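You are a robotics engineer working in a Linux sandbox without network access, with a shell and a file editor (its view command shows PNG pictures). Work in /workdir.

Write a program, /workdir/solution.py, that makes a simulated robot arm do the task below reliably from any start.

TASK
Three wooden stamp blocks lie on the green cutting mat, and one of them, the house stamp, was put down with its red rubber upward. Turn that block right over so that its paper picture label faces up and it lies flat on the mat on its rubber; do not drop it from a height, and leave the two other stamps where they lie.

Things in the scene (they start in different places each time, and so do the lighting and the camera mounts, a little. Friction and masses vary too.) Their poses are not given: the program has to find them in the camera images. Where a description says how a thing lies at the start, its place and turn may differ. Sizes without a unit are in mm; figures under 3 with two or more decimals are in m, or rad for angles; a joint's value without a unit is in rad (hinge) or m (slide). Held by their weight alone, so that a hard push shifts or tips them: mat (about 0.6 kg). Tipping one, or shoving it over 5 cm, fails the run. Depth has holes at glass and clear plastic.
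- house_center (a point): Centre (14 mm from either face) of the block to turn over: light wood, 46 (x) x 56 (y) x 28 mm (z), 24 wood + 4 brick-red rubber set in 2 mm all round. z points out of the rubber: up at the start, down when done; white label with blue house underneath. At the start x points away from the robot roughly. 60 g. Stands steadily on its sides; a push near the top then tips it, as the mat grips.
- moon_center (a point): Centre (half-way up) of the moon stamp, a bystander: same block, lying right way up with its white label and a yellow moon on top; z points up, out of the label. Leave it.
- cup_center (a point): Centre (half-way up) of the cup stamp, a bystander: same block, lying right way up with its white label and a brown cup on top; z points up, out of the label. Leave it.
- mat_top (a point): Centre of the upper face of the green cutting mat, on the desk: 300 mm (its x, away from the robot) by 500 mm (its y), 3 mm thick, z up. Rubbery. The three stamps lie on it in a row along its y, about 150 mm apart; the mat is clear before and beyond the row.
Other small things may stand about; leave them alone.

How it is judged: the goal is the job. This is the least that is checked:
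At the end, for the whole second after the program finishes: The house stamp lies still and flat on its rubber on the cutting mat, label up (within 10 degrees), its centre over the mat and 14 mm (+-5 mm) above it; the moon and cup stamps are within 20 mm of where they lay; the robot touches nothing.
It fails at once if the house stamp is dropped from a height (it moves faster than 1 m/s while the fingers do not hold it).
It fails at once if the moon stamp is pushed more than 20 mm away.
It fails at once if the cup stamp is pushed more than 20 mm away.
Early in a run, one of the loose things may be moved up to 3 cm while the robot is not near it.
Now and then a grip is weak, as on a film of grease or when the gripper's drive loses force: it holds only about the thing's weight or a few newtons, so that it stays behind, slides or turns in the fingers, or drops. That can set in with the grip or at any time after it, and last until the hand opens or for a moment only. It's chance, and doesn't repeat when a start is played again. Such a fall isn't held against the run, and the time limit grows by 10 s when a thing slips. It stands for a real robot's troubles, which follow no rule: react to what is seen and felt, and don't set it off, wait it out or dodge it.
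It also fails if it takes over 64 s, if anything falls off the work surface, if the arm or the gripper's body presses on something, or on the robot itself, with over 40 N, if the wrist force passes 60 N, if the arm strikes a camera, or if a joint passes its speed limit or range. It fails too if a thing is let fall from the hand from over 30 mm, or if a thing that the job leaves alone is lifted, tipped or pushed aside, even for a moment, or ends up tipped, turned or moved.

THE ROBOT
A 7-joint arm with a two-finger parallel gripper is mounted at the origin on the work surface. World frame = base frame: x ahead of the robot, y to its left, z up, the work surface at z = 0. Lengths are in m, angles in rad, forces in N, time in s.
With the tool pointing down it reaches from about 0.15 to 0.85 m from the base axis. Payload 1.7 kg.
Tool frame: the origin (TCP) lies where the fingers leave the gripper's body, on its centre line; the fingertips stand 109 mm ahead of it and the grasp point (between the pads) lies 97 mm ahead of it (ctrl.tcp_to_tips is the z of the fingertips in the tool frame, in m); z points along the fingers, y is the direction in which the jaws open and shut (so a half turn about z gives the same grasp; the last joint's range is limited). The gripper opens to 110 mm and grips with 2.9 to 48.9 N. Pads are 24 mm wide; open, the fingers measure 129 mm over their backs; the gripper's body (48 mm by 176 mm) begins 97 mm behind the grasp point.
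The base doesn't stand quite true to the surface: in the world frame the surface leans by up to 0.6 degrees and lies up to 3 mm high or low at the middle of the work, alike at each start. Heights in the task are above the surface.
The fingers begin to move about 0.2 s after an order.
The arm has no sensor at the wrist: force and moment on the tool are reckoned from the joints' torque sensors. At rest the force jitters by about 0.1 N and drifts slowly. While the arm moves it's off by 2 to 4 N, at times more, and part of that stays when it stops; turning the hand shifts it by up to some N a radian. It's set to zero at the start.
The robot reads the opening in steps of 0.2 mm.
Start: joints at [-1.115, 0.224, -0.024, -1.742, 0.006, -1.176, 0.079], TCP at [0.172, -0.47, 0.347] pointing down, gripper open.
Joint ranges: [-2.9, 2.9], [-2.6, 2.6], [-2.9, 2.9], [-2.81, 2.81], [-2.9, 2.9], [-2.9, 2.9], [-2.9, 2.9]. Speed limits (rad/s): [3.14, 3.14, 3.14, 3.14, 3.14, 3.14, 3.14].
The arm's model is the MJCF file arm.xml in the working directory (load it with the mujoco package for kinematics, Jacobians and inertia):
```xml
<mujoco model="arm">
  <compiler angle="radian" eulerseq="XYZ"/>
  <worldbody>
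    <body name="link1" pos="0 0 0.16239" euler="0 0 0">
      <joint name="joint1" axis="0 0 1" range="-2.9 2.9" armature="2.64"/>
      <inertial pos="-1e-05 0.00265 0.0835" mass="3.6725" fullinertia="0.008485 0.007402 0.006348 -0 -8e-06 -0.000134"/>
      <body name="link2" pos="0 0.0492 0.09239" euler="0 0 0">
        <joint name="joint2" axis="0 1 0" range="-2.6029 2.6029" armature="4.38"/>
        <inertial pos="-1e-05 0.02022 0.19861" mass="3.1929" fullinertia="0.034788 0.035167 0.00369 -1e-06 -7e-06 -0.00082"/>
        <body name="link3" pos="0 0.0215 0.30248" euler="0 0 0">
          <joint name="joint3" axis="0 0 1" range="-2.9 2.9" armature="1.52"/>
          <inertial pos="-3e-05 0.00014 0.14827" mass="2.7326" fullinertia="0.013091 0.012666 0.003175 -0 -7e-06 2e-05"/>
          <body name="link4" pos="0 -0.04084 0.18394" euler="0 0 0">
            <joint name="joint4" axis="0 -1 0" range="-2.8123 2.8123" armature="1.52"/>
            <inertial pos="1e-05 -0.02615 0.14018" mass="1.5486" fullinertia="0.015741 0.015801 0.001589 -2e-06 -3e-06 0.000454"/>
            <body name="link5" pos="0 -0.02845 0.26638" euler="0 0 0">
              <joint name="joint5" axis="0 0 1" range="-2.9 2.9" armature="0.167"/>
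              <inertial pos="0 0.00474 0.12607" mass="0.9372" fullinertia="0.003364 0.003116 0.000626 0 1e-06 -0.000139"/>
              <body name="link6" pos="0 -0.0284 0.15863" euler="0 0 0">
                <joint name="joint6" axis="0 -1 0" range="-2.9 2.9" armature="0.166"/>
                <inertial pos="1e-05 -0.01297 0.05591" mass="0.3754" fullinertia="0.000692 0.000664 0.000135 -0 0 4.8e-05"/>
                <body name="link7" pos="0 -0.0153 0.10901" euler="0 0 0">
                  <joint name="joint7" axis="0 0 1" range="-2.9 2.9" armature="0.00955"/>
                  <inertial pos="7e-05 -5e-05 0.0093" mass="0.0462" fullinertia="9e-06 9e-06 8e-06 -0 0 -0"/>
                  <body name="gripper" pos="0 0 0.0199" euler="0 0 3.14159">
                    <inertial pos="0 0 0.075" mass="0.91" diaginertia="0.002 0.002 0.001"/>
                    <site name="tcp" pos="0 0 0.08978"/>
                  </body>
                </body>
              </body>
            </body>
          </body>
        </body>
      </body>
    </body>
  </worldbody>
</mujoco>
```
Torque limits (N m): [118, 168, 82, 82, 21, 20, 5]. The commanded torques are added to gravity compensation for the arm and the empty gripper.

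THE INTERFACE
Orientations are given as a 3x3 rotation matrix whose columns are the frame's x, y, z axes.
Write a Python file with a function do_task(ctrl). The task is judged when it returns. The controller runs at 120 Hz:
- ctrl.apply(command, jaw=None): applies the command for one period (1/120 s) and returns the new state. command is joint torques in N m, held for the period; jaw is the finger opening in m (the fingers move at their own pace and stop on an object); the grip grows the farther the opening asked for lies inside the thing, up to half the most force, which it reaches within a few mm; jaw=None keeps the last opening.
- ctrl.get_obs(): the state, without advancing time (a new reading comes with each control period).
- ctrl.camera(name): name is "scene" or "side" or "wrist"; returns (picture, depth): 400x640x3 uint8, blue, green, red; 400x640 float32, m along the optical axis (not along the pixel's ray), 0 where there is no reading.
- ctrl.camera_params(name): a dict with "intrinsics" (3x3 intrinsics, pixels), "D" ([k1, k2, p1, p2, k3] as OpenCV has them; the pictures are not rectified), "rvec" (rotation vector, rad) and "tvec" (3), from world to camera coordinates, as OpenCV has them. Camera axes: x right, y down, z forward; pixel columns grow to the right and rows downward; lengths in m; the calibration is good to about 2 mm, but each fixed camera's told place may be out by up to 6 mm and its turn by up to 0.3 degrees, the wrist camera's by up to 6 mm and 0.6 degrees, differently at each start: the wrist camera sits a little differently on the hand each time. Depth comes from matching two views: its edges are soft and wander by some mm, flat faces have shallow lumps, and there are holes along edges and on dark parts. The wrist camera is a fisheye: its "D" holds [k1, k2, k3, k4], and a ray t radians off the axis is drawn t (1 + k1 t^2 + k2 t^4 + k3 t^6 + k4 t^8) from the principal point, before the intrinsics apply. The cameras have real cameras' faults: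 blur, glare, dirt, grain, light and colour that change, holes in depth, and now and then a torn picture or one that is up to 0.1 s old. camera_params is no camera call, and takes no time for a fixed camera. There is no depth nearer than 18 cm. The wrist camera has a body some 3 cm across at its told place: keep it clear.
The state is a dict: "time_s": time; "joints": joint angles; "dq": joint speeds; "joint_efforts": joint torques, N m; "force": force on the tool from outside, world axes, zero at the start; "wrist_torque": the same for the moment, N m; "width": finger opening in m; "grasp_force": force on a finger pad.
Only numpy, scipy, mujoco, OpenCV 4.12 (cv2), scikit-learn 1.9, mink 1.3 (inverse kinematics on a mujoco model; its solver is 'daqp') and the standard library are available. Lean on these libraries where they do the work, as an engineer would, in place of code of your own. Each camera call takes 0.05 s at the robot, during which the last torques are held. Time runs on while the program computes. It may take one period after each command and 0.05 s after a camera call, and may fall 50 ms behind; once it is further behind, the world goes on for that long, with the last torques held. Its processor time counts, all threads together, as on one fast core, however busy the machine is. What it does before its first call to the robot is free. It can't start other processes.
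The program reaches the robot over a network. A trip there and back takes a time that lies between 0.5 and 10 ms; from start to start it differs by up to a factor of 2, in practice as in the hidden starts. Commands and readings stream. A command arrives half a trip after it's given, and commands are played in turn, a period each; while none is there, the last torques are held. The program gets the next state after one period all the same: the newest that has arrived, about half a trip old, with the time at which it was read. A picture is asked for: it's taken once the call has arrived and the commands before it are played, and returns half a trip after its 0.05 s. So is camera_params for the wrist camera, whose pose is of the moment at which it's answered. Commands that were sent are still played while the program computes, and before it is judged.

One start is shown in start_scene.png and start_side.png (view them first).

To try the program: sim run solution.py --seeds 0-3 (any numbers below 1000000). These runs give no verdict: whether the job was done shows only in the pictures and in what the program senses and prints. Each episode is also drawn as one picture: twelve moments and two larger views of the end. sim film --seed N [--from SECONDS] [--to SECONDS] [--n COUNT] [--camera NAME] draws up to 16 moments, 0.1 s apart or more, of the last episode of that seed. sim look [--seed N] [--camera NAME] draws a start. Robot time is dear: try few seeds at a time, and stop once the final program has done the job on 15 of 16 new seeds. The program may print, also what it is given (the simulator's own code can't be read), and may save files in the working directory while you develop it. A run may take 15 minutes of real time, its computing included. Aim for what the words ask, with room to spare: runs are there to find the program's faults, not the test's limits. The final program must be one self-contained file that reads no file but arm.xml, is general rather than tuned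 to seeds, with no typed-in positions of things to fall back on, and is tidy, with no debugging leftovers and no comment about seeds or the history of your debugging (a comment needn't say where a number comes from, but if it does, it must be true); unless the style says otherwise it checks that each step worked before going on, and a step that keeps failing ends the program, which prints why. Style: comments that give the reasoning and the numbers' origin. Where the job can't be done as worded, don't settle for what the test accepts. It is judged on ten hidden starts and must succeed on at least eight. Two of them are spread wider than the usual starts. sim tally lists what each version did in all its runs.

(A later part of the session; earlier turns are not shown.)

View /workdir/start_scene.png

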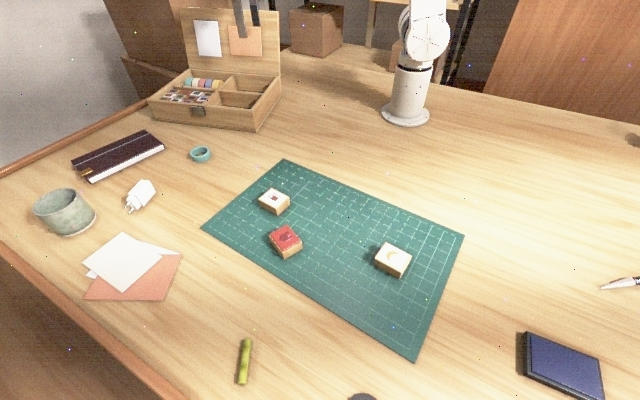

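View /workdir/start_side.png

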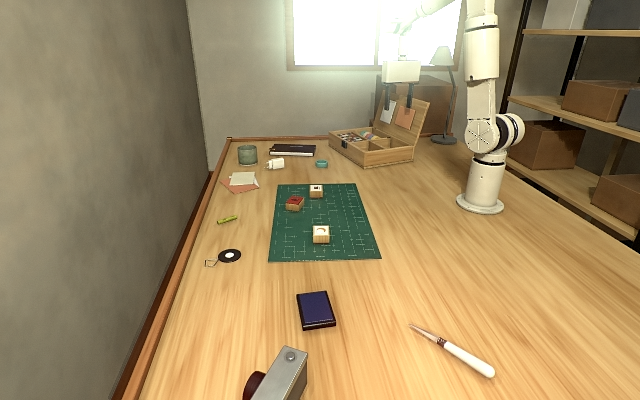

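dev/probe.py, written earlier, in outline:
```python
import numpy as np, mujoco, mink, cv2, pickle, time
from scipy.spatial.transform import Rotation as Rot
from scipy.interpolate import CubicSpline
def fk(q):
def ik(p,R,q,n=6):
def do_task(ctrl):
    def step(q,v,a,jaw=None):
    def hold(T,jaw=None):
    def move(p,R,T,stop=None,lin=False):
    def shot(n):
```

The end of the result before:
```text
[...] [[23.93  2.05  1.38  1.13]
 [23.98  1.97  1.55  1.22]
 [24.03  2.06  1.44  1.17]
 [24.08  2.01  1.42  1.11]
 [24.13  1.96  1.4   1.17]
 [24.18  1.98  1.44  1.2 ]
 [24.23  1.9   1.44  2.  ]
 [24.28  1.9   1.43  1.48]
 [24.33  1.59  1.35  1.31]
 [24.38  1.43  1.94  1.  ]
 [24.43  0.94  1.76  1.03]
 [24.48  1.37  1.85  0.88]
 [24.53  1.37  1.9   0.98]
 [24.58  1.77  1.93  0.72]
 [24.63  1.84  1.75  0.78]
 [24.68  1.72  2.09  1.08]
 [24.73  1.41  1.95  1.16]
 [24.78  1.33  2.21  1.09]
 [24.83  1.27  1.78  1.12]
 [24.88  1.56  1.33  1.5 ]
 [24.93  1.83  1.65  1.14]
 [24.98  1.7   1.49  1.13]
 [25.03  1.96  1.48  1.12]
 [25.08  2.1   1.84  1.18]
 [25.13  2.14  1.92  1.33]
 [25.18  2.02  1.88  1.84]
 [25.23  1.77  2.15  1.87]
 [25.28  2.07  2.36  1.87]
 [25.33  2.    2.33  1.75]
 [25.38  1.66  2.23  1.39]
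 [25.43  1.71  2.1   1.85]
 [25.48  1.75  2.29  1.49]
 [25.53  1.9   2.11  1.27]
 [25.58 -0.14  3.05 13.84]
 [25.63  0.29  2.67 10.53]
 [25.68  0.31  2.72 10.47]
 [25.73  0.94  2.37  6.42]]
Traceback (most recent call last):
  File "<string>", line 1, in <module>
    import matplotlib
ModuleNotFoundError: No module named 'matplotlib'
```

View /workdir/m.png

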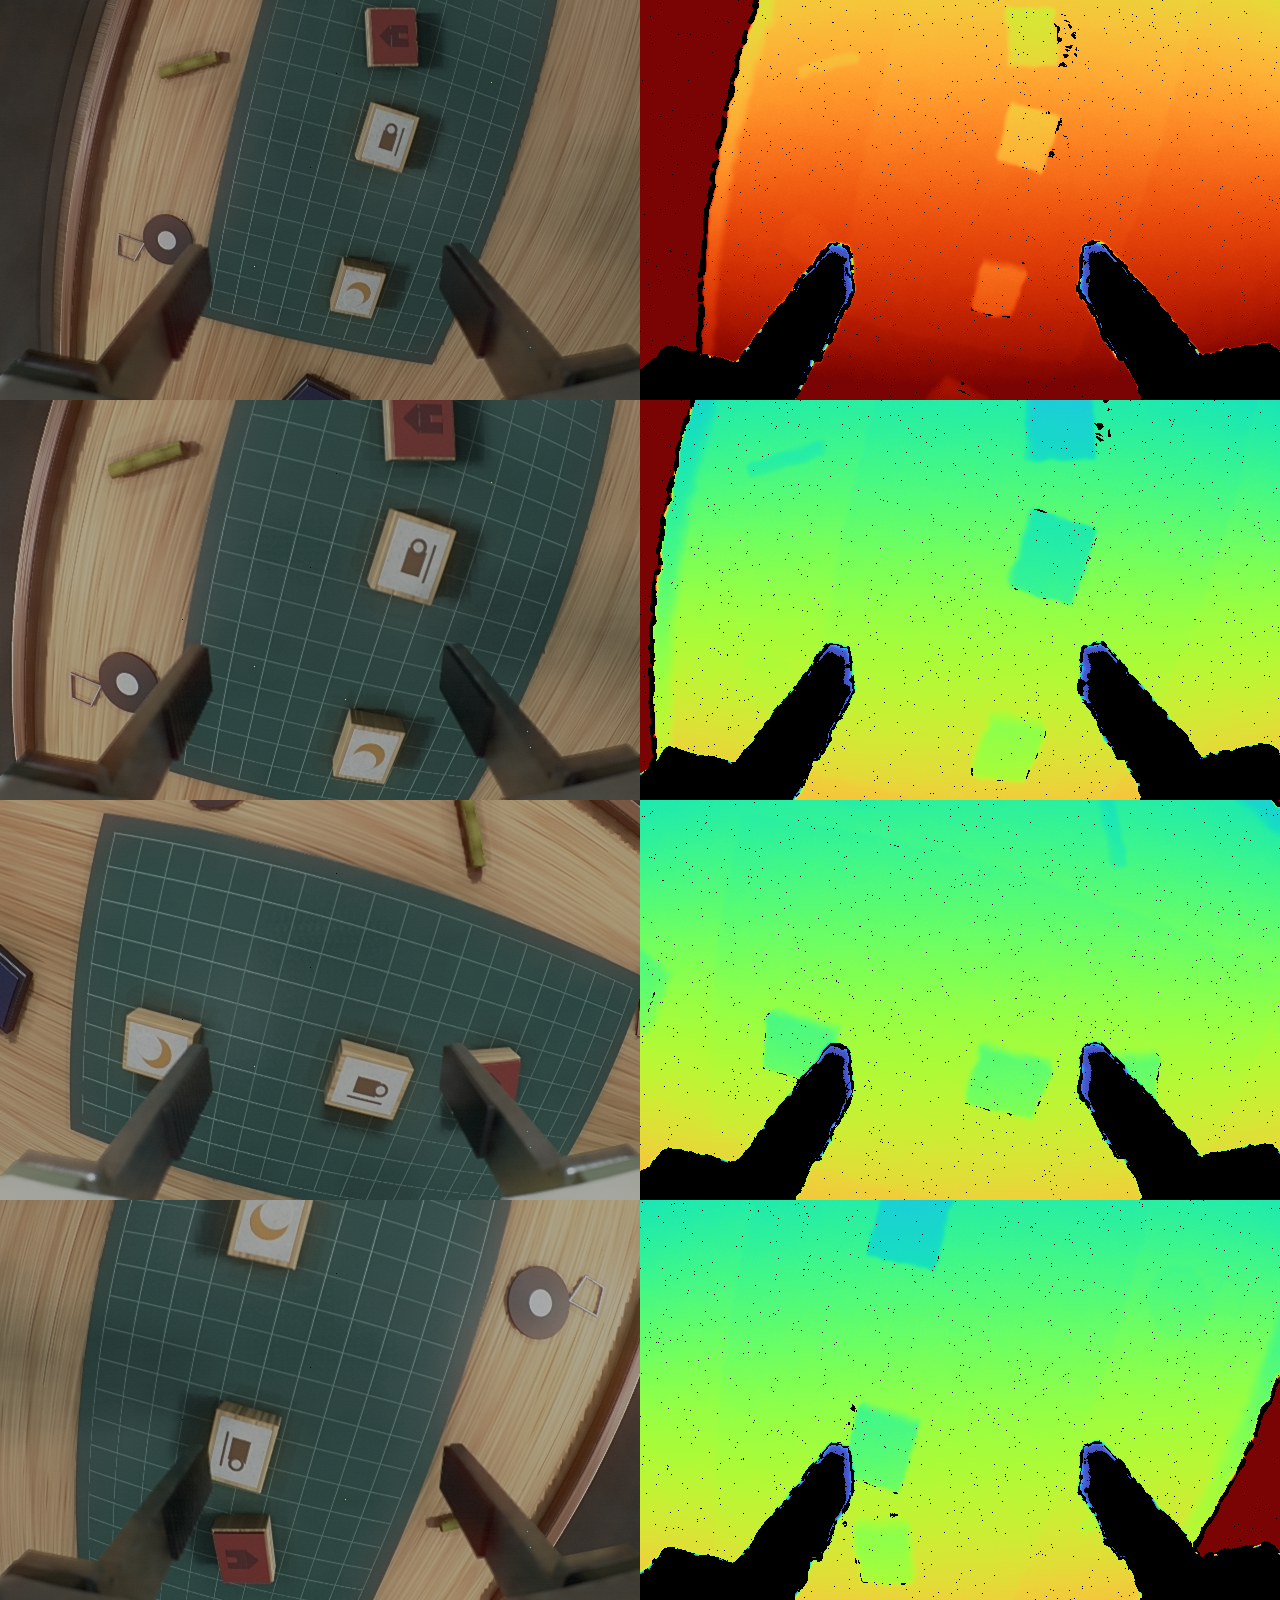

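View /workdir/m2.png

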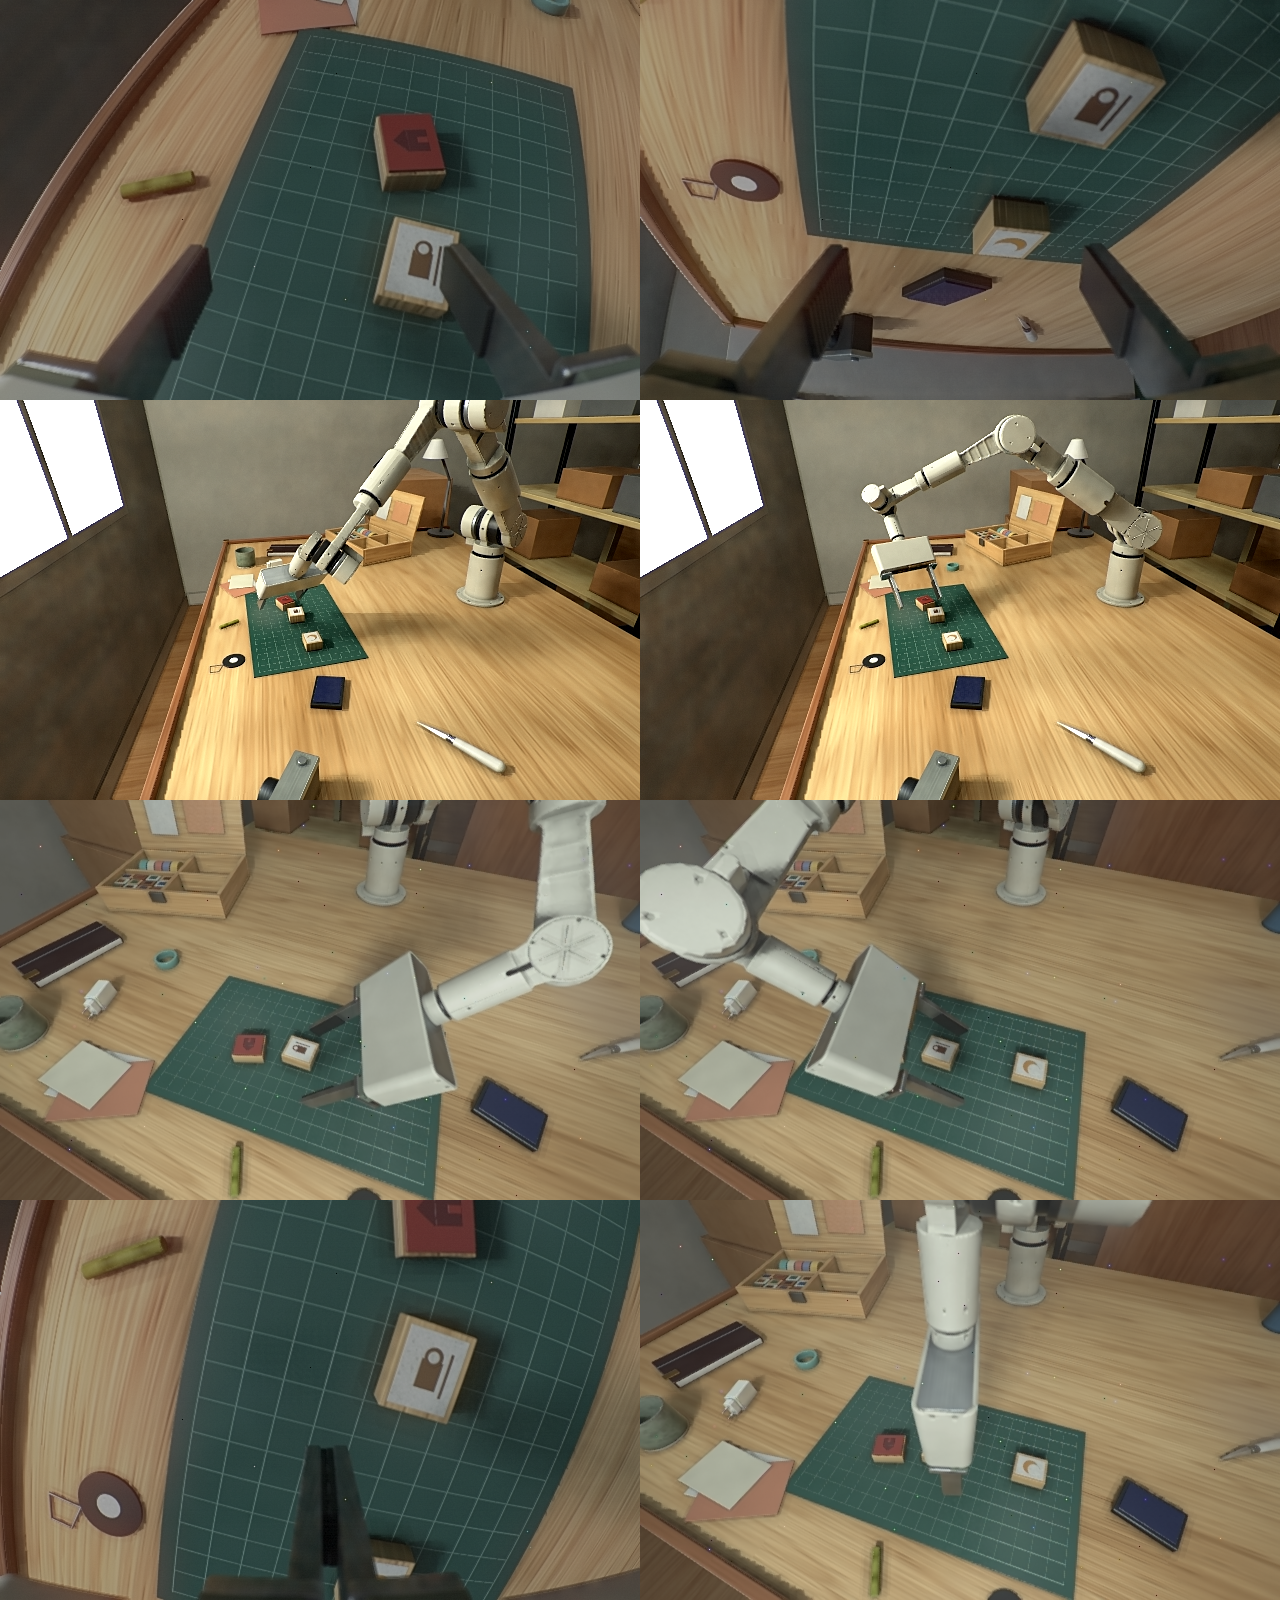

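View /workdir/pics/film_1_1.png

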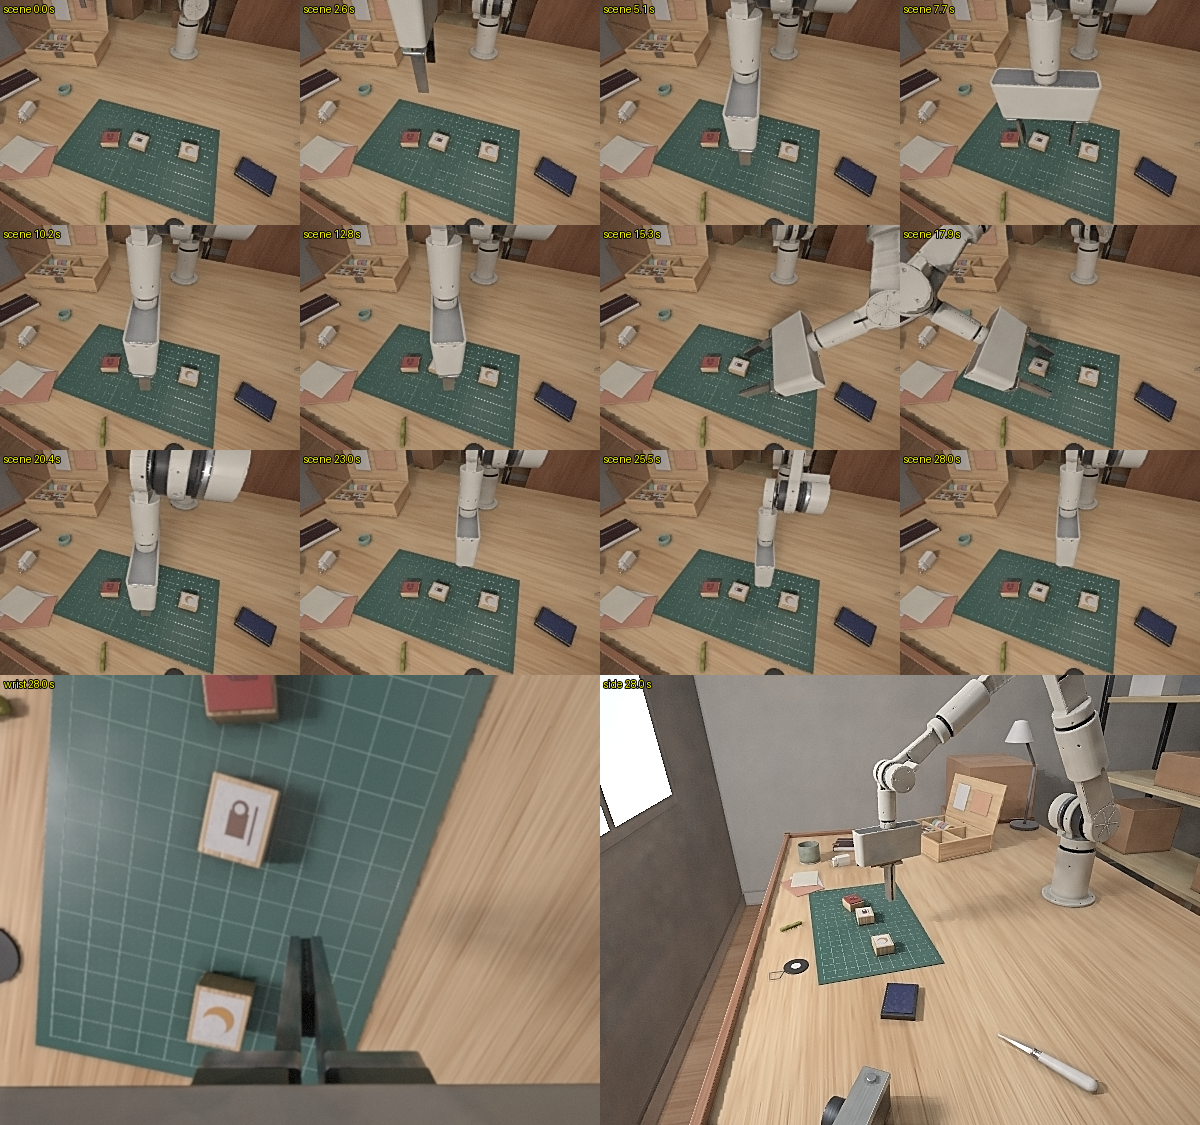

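```bash
cd /workdir && cat > dev/an2.py <<'EOF'
import pickle,numpy as np,cv2,sys
sys.path.insert(0,'dev')
from probe import fk
np.set_printoptions(precision=1,suppress=True,linewidth=200)
L,S=pickle.load(open('dev/probe.pkl','rb'))
def cloud(s):
    P=s['P'];R=cv2.Rodrigues(np.array(P['rvec'],float))[0]
    v,u=np.mgrid[:400,:640];px=np.c_[u.ravel(),v.ravel()].astype(float)[:,None]
    xy=(cv2.fisheye.undistortPoints(px,P['intrinsics'],P['D']) if s['n']=='wrist' else cv2.undistortPoints(px,P['intrinsics'],P['D']))[:,0]
    return ((np.c_[xy,np.ones(len(xy))]*s['dp'].reshape(-1,1)-np.ravel(P['tvec']))@R).reshape(400,640,3),-R.T@np.ravel(P['tvec']),R
ims=[]
for i in (0,1,3,4,5,6,9,12,15):
    s=S[i];W,c,R=cloud(s);hsv=cv2.cvtColor(cv2.medianBlur(s['im'],5),cv2.COLOR_BGR2HSV)
    g=(hsv[...,0]>55)&(hsv[...,0]<100)&(hsv[...,1]>60)&(s['dp']>0)&(abs(W[...,2])<.015)
    A=np.dstack([W[...,0]-.69,W[...,1]-.08,np.ones((400,640))]);k=np.linalg.lstsq(A[g],W[g][:,2],rcond=None)[0];h=W[...,2]-A@k
    gp,Rt=fk(s['q'])
    print(i,s['n'],'plane',k*1e3,'rms',h[g].std()*1e3,Rt.T@(c-gp)*1e3)
    m=((h>.02)&(h<.04)&(s['dp']>0)&(abs(W[...,0]-.68)<.1)&(abs(W[...,1]-.05)<.25)).astype(np.uint8)
    n,l,st,_=cv2.connectedComponentsWithStats(m)
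    for j in range(1,n):
        if st[j,4]>150:
            p=W[l==j];r=cv2.minAreaRect((p[:,:2]*1e3).astype(np.float32));print('   ',np.r_[r[0],r[1],r[2]],np.median(h[l==j])*1e3,np.median(hsv[l==j],0))
    x=cv2.applyColorMap(np.clip((h+.005)/.04*255,0,255).astype(np.uint8),cv2.COLORMAP_TURBO);x[s['dp']==0]=0
    e=cv2.Canny(s['im'],60,120);x[e>0]=255;ims.append(x)
cv2.imwrite('m.png',np.vstack([np.hstack(ims[0:2]),np.hstack(ims[3:5]),np.hstack(ims[5:7])]))
v=L[:,34:41];tau=L[:,22:29]
import mujoco
from probe import m,d
a=np.gradient(v,1/120,axis=0);res=[]
for r,vv,aa in zip(L,v,a):
    d.qpos[:]=r[1:8];d.qvel[:]=vv;d.qacc[:]=aa;m.opt.gravity[:]=0;mujoco.mj_inverse(m,d);res.append(r[22:29]-d.qfrc_inverse)
res=np.array(res)
for j in range(7):
    k=(abs(v[:,j])>.05)&(abs(a[:,j])<8);print(j,np.round(np.linalg.lstsq(np.c_[np.sign(v[k,j]),v[k,j],np.ones(k.sum())],res[k,j],rcond=None)[0],3).tolist())
print(L[:,17:22].std(0), L[440:460,15:22]*1e3)
EOF
python dev/an2.py
```

View /workdir/m.png

```text
0 scene plane [-2.1 -5.5 -1.7] rms 1.3849018557157995 [-362.2 -895.  -235.4]
    [677.6 -58.9  46.4  55.6  25.1] 26.64713082763784 [  3. 106. 138.]
    [649.1  33.3  50.1  61.    2.6] 28.027284259452323 [ 26.  23. 192.]
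    [616.  191.8  51.3  55.6   3.8] 27.511799288250323 [ 27.  27. 193.]
1 side plane [ -3.2 -13.   -3. ] rms 2.8516617864992138 [-1229.8 -1010.8  -301.3]
    [614.2 187.4  41.   64.4   6.7] 25.273070392206602 [ 22.   54.5 248. ]
3 wrist plane [-1.5 -7.1  3.2] rms 0.9434105786853969 [  79.9   -6.7 -167. ]
    [680.3 -55.2  46.7  55.5  24.1] 27.634307713127942 [  2. 132.  90.]
    [650.7  36.8  48.8  56.8   4.1] 27.89375834894907 [ 30.  10. 136.]
    [616.5 196.3  49.1  60.6   9.3] 27.6961989265826 [ 35.  13. 135.]
4 wrist plane [-1.9 -6.6  2.9] rms 0.8461844389213146 [  80.    -6.7 -167. ]
    [677.3 -48.9  46.3  41.8  24.2] 27.628395236883133 [  2. 128.  98.]
    [649.6  36.8  50.4  58.1   5. ] 27.914835228133406 [ 30.  11. 145.]
    [617.6 197.7  49.2  63.7   5. ] 27.822718067760533 [ 30.  19. 148.]
5 wrist plane [-4.6 -7.9  2.8] rms 0.8317603486359367 [  79.9   -6.7 -166.9]
    [611.5 193.7  49.7  59.9   7.6] 27.951519895424465 [ 30.  12. 154.]
    [643.9  33.6  51.3  58.7   5.3] 27.796709988063633 [ 26.  12. 150.]
    [694.6 -63.7  69.   24.8  68.7] 27.299860424708065 [  2. 130. 104.]
6 wrist plane [ -3.4 -10.4   2.8] rms 0.8008998323225768 [  79.9   -6.7 -167. ]
    [613.7 184.6  47.7  49.5   6.8] 28.1818845729115 [ 36.   8. 155.]
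    [643.8  27.1  50.9  59.1   2.6] 27.888297969301956 [ 36.   9. 148.]
    [676.3 -65.5  46.4  62.2  23.3] 27.452317224306608 [  2. 135.  98.]
9 wrist plane [-5.7 -8.   0.3] rms 0.9243461958873611 [  79.9   -6.7 -167. ]
    [679.7 -56.3  47.9  60.6  23.8] 27.49584117825252 [  2. 137.  91.]
    [649.3  35.1  47.6  60.1   4.1] 27.905717889593845 [ 34.  11. 139.]
12 wrist plane [ 0.7 -5.9  4.2] rms 0.7035174236483925 [  80.    -6.7 -166.9]
    [648.1  44.2  52.8  51.8   3.8] 27.825079990395338 [ 24.  13. 103.]
    [616.2 200.2  51.8  72.3   6.3] 27.687825092533178 [ 23.  55. 133.]
15 wrist plane [-1.9 -6.3  2.7] rms 0.8404314692862004 [  80.    -6.7 -167. ]
    [675.3 -45.4  47.3  34.8  25.6] 27.666099090536957 [  1. 126.  97.]
    [649.5  36.9  49.6  57.7   4.3] 27.943588559191475 [ 33.  11. 144.]
    [616.  171.8  17.8  45.   76.9] 27.649848214755647 [ 24.  60. 131.]
0 [1.865, 1.771, -0.013]
1 [3.092, 1.02, -0.0]
2 [1.595, 0.835, 0.015]
3 [1.404, 0.762, 0.004]
4 [0.405, 0.261, 0.005]
5 [0.355, 0.152, -0.003]
6 [0.07, 0.165, 0.001]
[0.  0.2 0.3 0.2 0.7] [[  1.   11.6  -1.4 -10.8  -1.7   0.3   2.3]
 [  0.1  12.   -1.8 -16.1   1.4   0.7   0.3]
 [ -0.2  14.4  -1.1 -20.8  -0.9   4.7   0.7]
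 [  0.7   9.5  -0.2 -24.7  -0.1   8.9  -0.8]
 [ -2.4  16.3   0.8 -31.4   1.6  16.4  -0.1]
 [ -0.1  15.8   1.4 -34.6  -0.4  23.5   1.6]
 [ -1.3  15.1   0.3 -41.8   3.2  32.    0.3]
 [ -3.9  14.1  -0.3 -47.9  -0.2  41.9   1.3]
 [ -0.9  17.6   1.1 -49.1  -2.2  51.3  -0.2]
 [ -0.9  15.8   0.3 -55.   -1.4  58.4  -0.9]
 [ -1.3  18.9   2.8 -58.5  -1.5  66.6  -1.8]
 [  1.2  16.    2.  -65.6   1.5  75.8   1.7]
 [  1.1  21.4   3.7 -70.2  -0.6  84.6  -0.2]
 [  2.8  20.2  -1.  -72.1   1.7  92.7  -3. ]
 [ -0.2  21.9  -0.1 -80.    1.5  99.1   0.1]
 [  0.   22.2  -0.1 -78.5  -0.6 106.6   0.9]
 [  2.4  22.6   1.2 -86.8  -0.1 110.3  -0.7]
 [  0.5  23.7   0.2 -88.8  -2.3 116.9  -0.7]
 [ -0.4  25.6   1.  -94.9  -1.2 122.6  -0.9]
 [ -1.3  27.4   1.7 -96.6   0.8 133.5  -0.2]]
```

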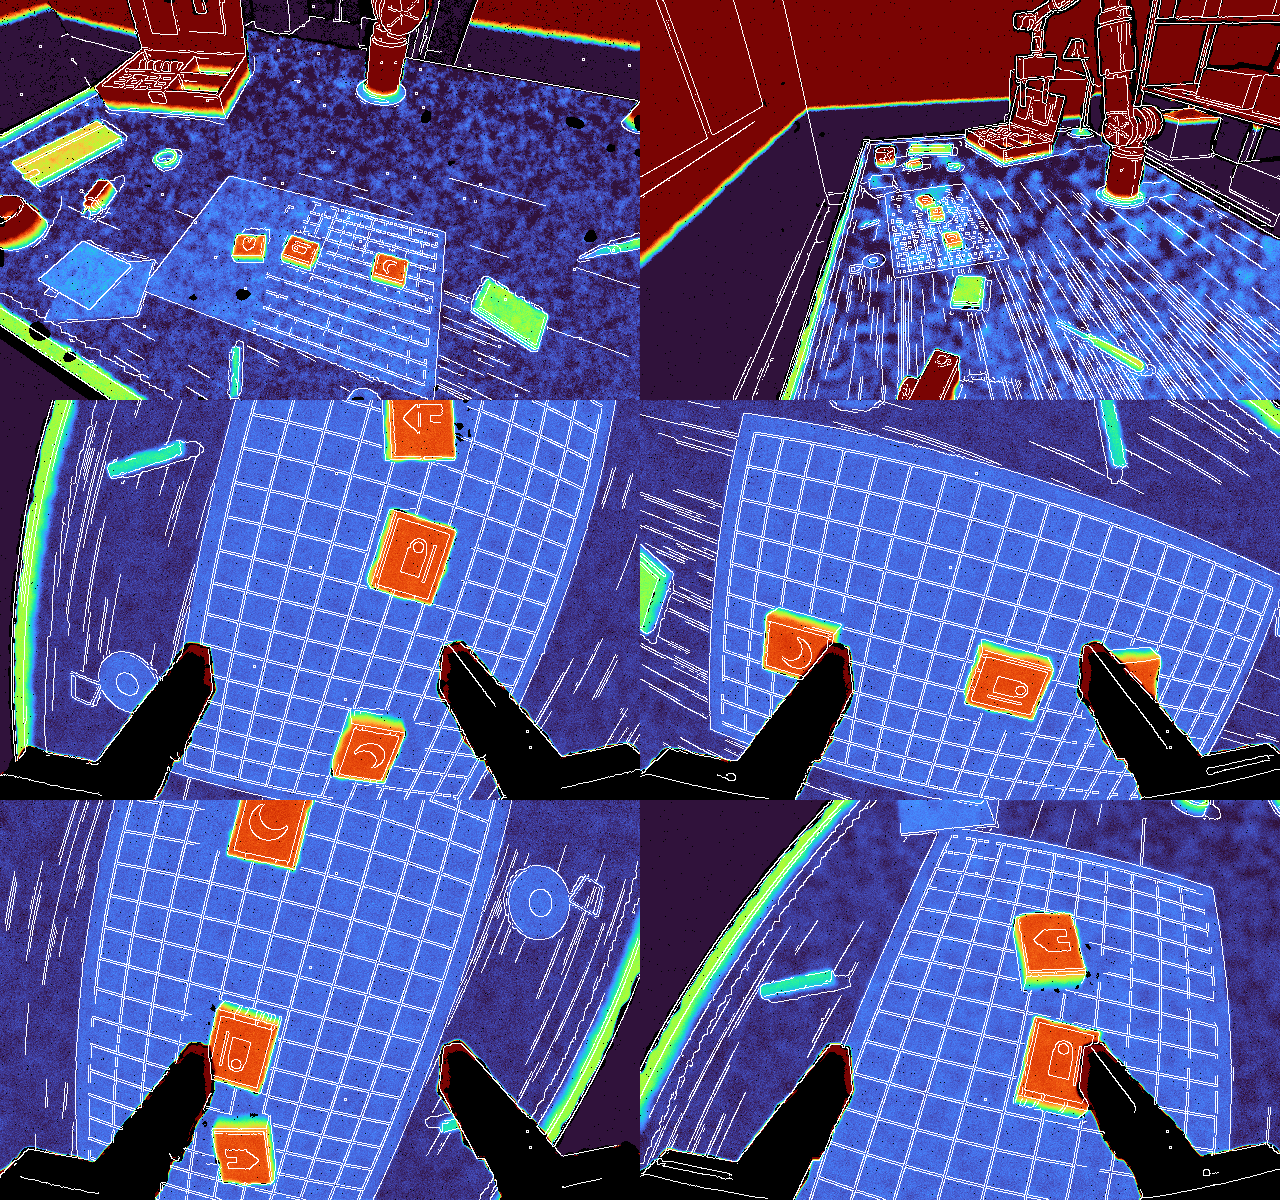

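```bash
cd /workdir && mkdir -p dev/snap && cat > dev/snap.py <<'EOF'
import pickle,numpy as np,time
def do_task(ctrl):
    out={}
    for n in('scene','side'):
        out[n]=(*ctrl.camera(n),ctrl.camera_params(n))
    import cv2
    P=out['scene'][2];R=cv2.Rodrigues(P['rvec'])[0];print(np.round(-R.T@P['tvec'],3))
    pickle.dump(out,open('dev/snap/%d.pkl'%time.time_ns(),'wb'))
EOF
sim run dev/snap.py --seeds 2-17 | grep -E "^ +\[|seed.*ran" | paste - - ; ls dev/snap | wc -l
python -c "
import pickle,glob,cv2,numpy as np
I=[cv2.resize(pickle.load(open(f,'rb'))['scene'][0],(480,300)) for f in sorted(glob.glob('dev/snap/*'))]
cv2.imwrite('m.png',np.vstack([np.hstack(I[i:i+4]) for i in range(0,16,4)]))"
```

View /workdir/m.png

```text
seed 2: ran (1.4 s)	    [0.904 0.206 0.509]
seed 3: ran (1.4 s)	    [0.904 0.191 0.511]
seed 4: ran (1.4 s)	    [0.901 0.216 0.51 ]
seed 5: ran (1.4 s)	    [0.891 0.188 0.51 ]
seed 6: ran (1.4 s)	    [0.887 0.194 0.516]
seed 7: ran (1.4 s)	    [0.879 0.182 0.485]
seed 8: ran (1.4 s)	    [0.918 0.199 0.484]
seed 9: ran (1.4 s)	    [0.893 0.207 0.496]
seed 10: ran (1.4 s)	    [0.888 0.205 0.508]
seed 11: ran (1.4 s)	    [0.88  0.216 0.509]
seed 12: ran (1.4 s)	    [0.892 0.206 0.519]
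seed 13: ran (1.4 s)	    [0.909 0.201 0.513]
seed 14: ran (1.4 s)	    [0.904 0.189 0.503]
seed 15: ran (1.4 s)	    [0.887 0.175 0.495]
seed 16: ran (1.4 s)	    [0.909 0.196 0.496]
seed 17: ran (1.4 s)	    [0.898 0.185 0.509]
16
```

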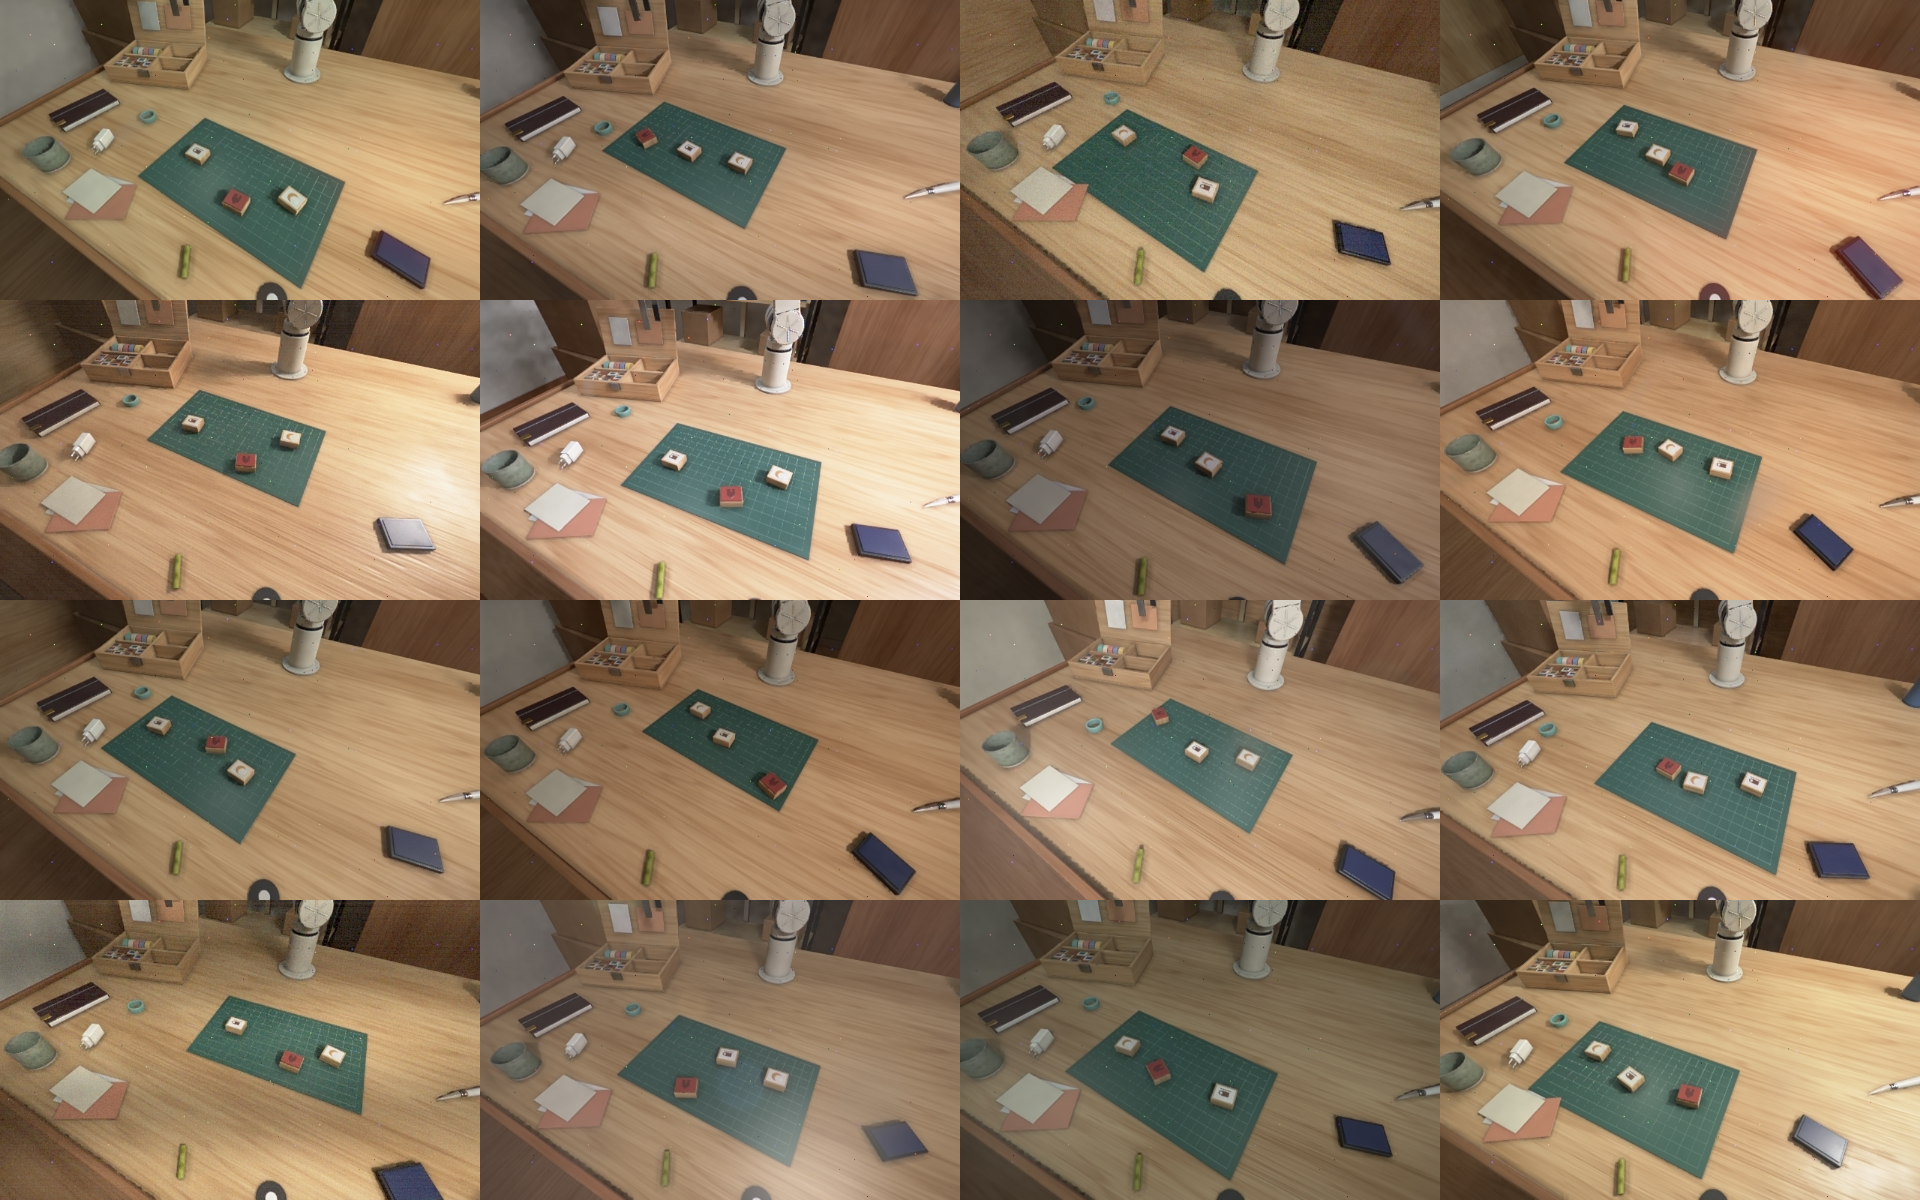

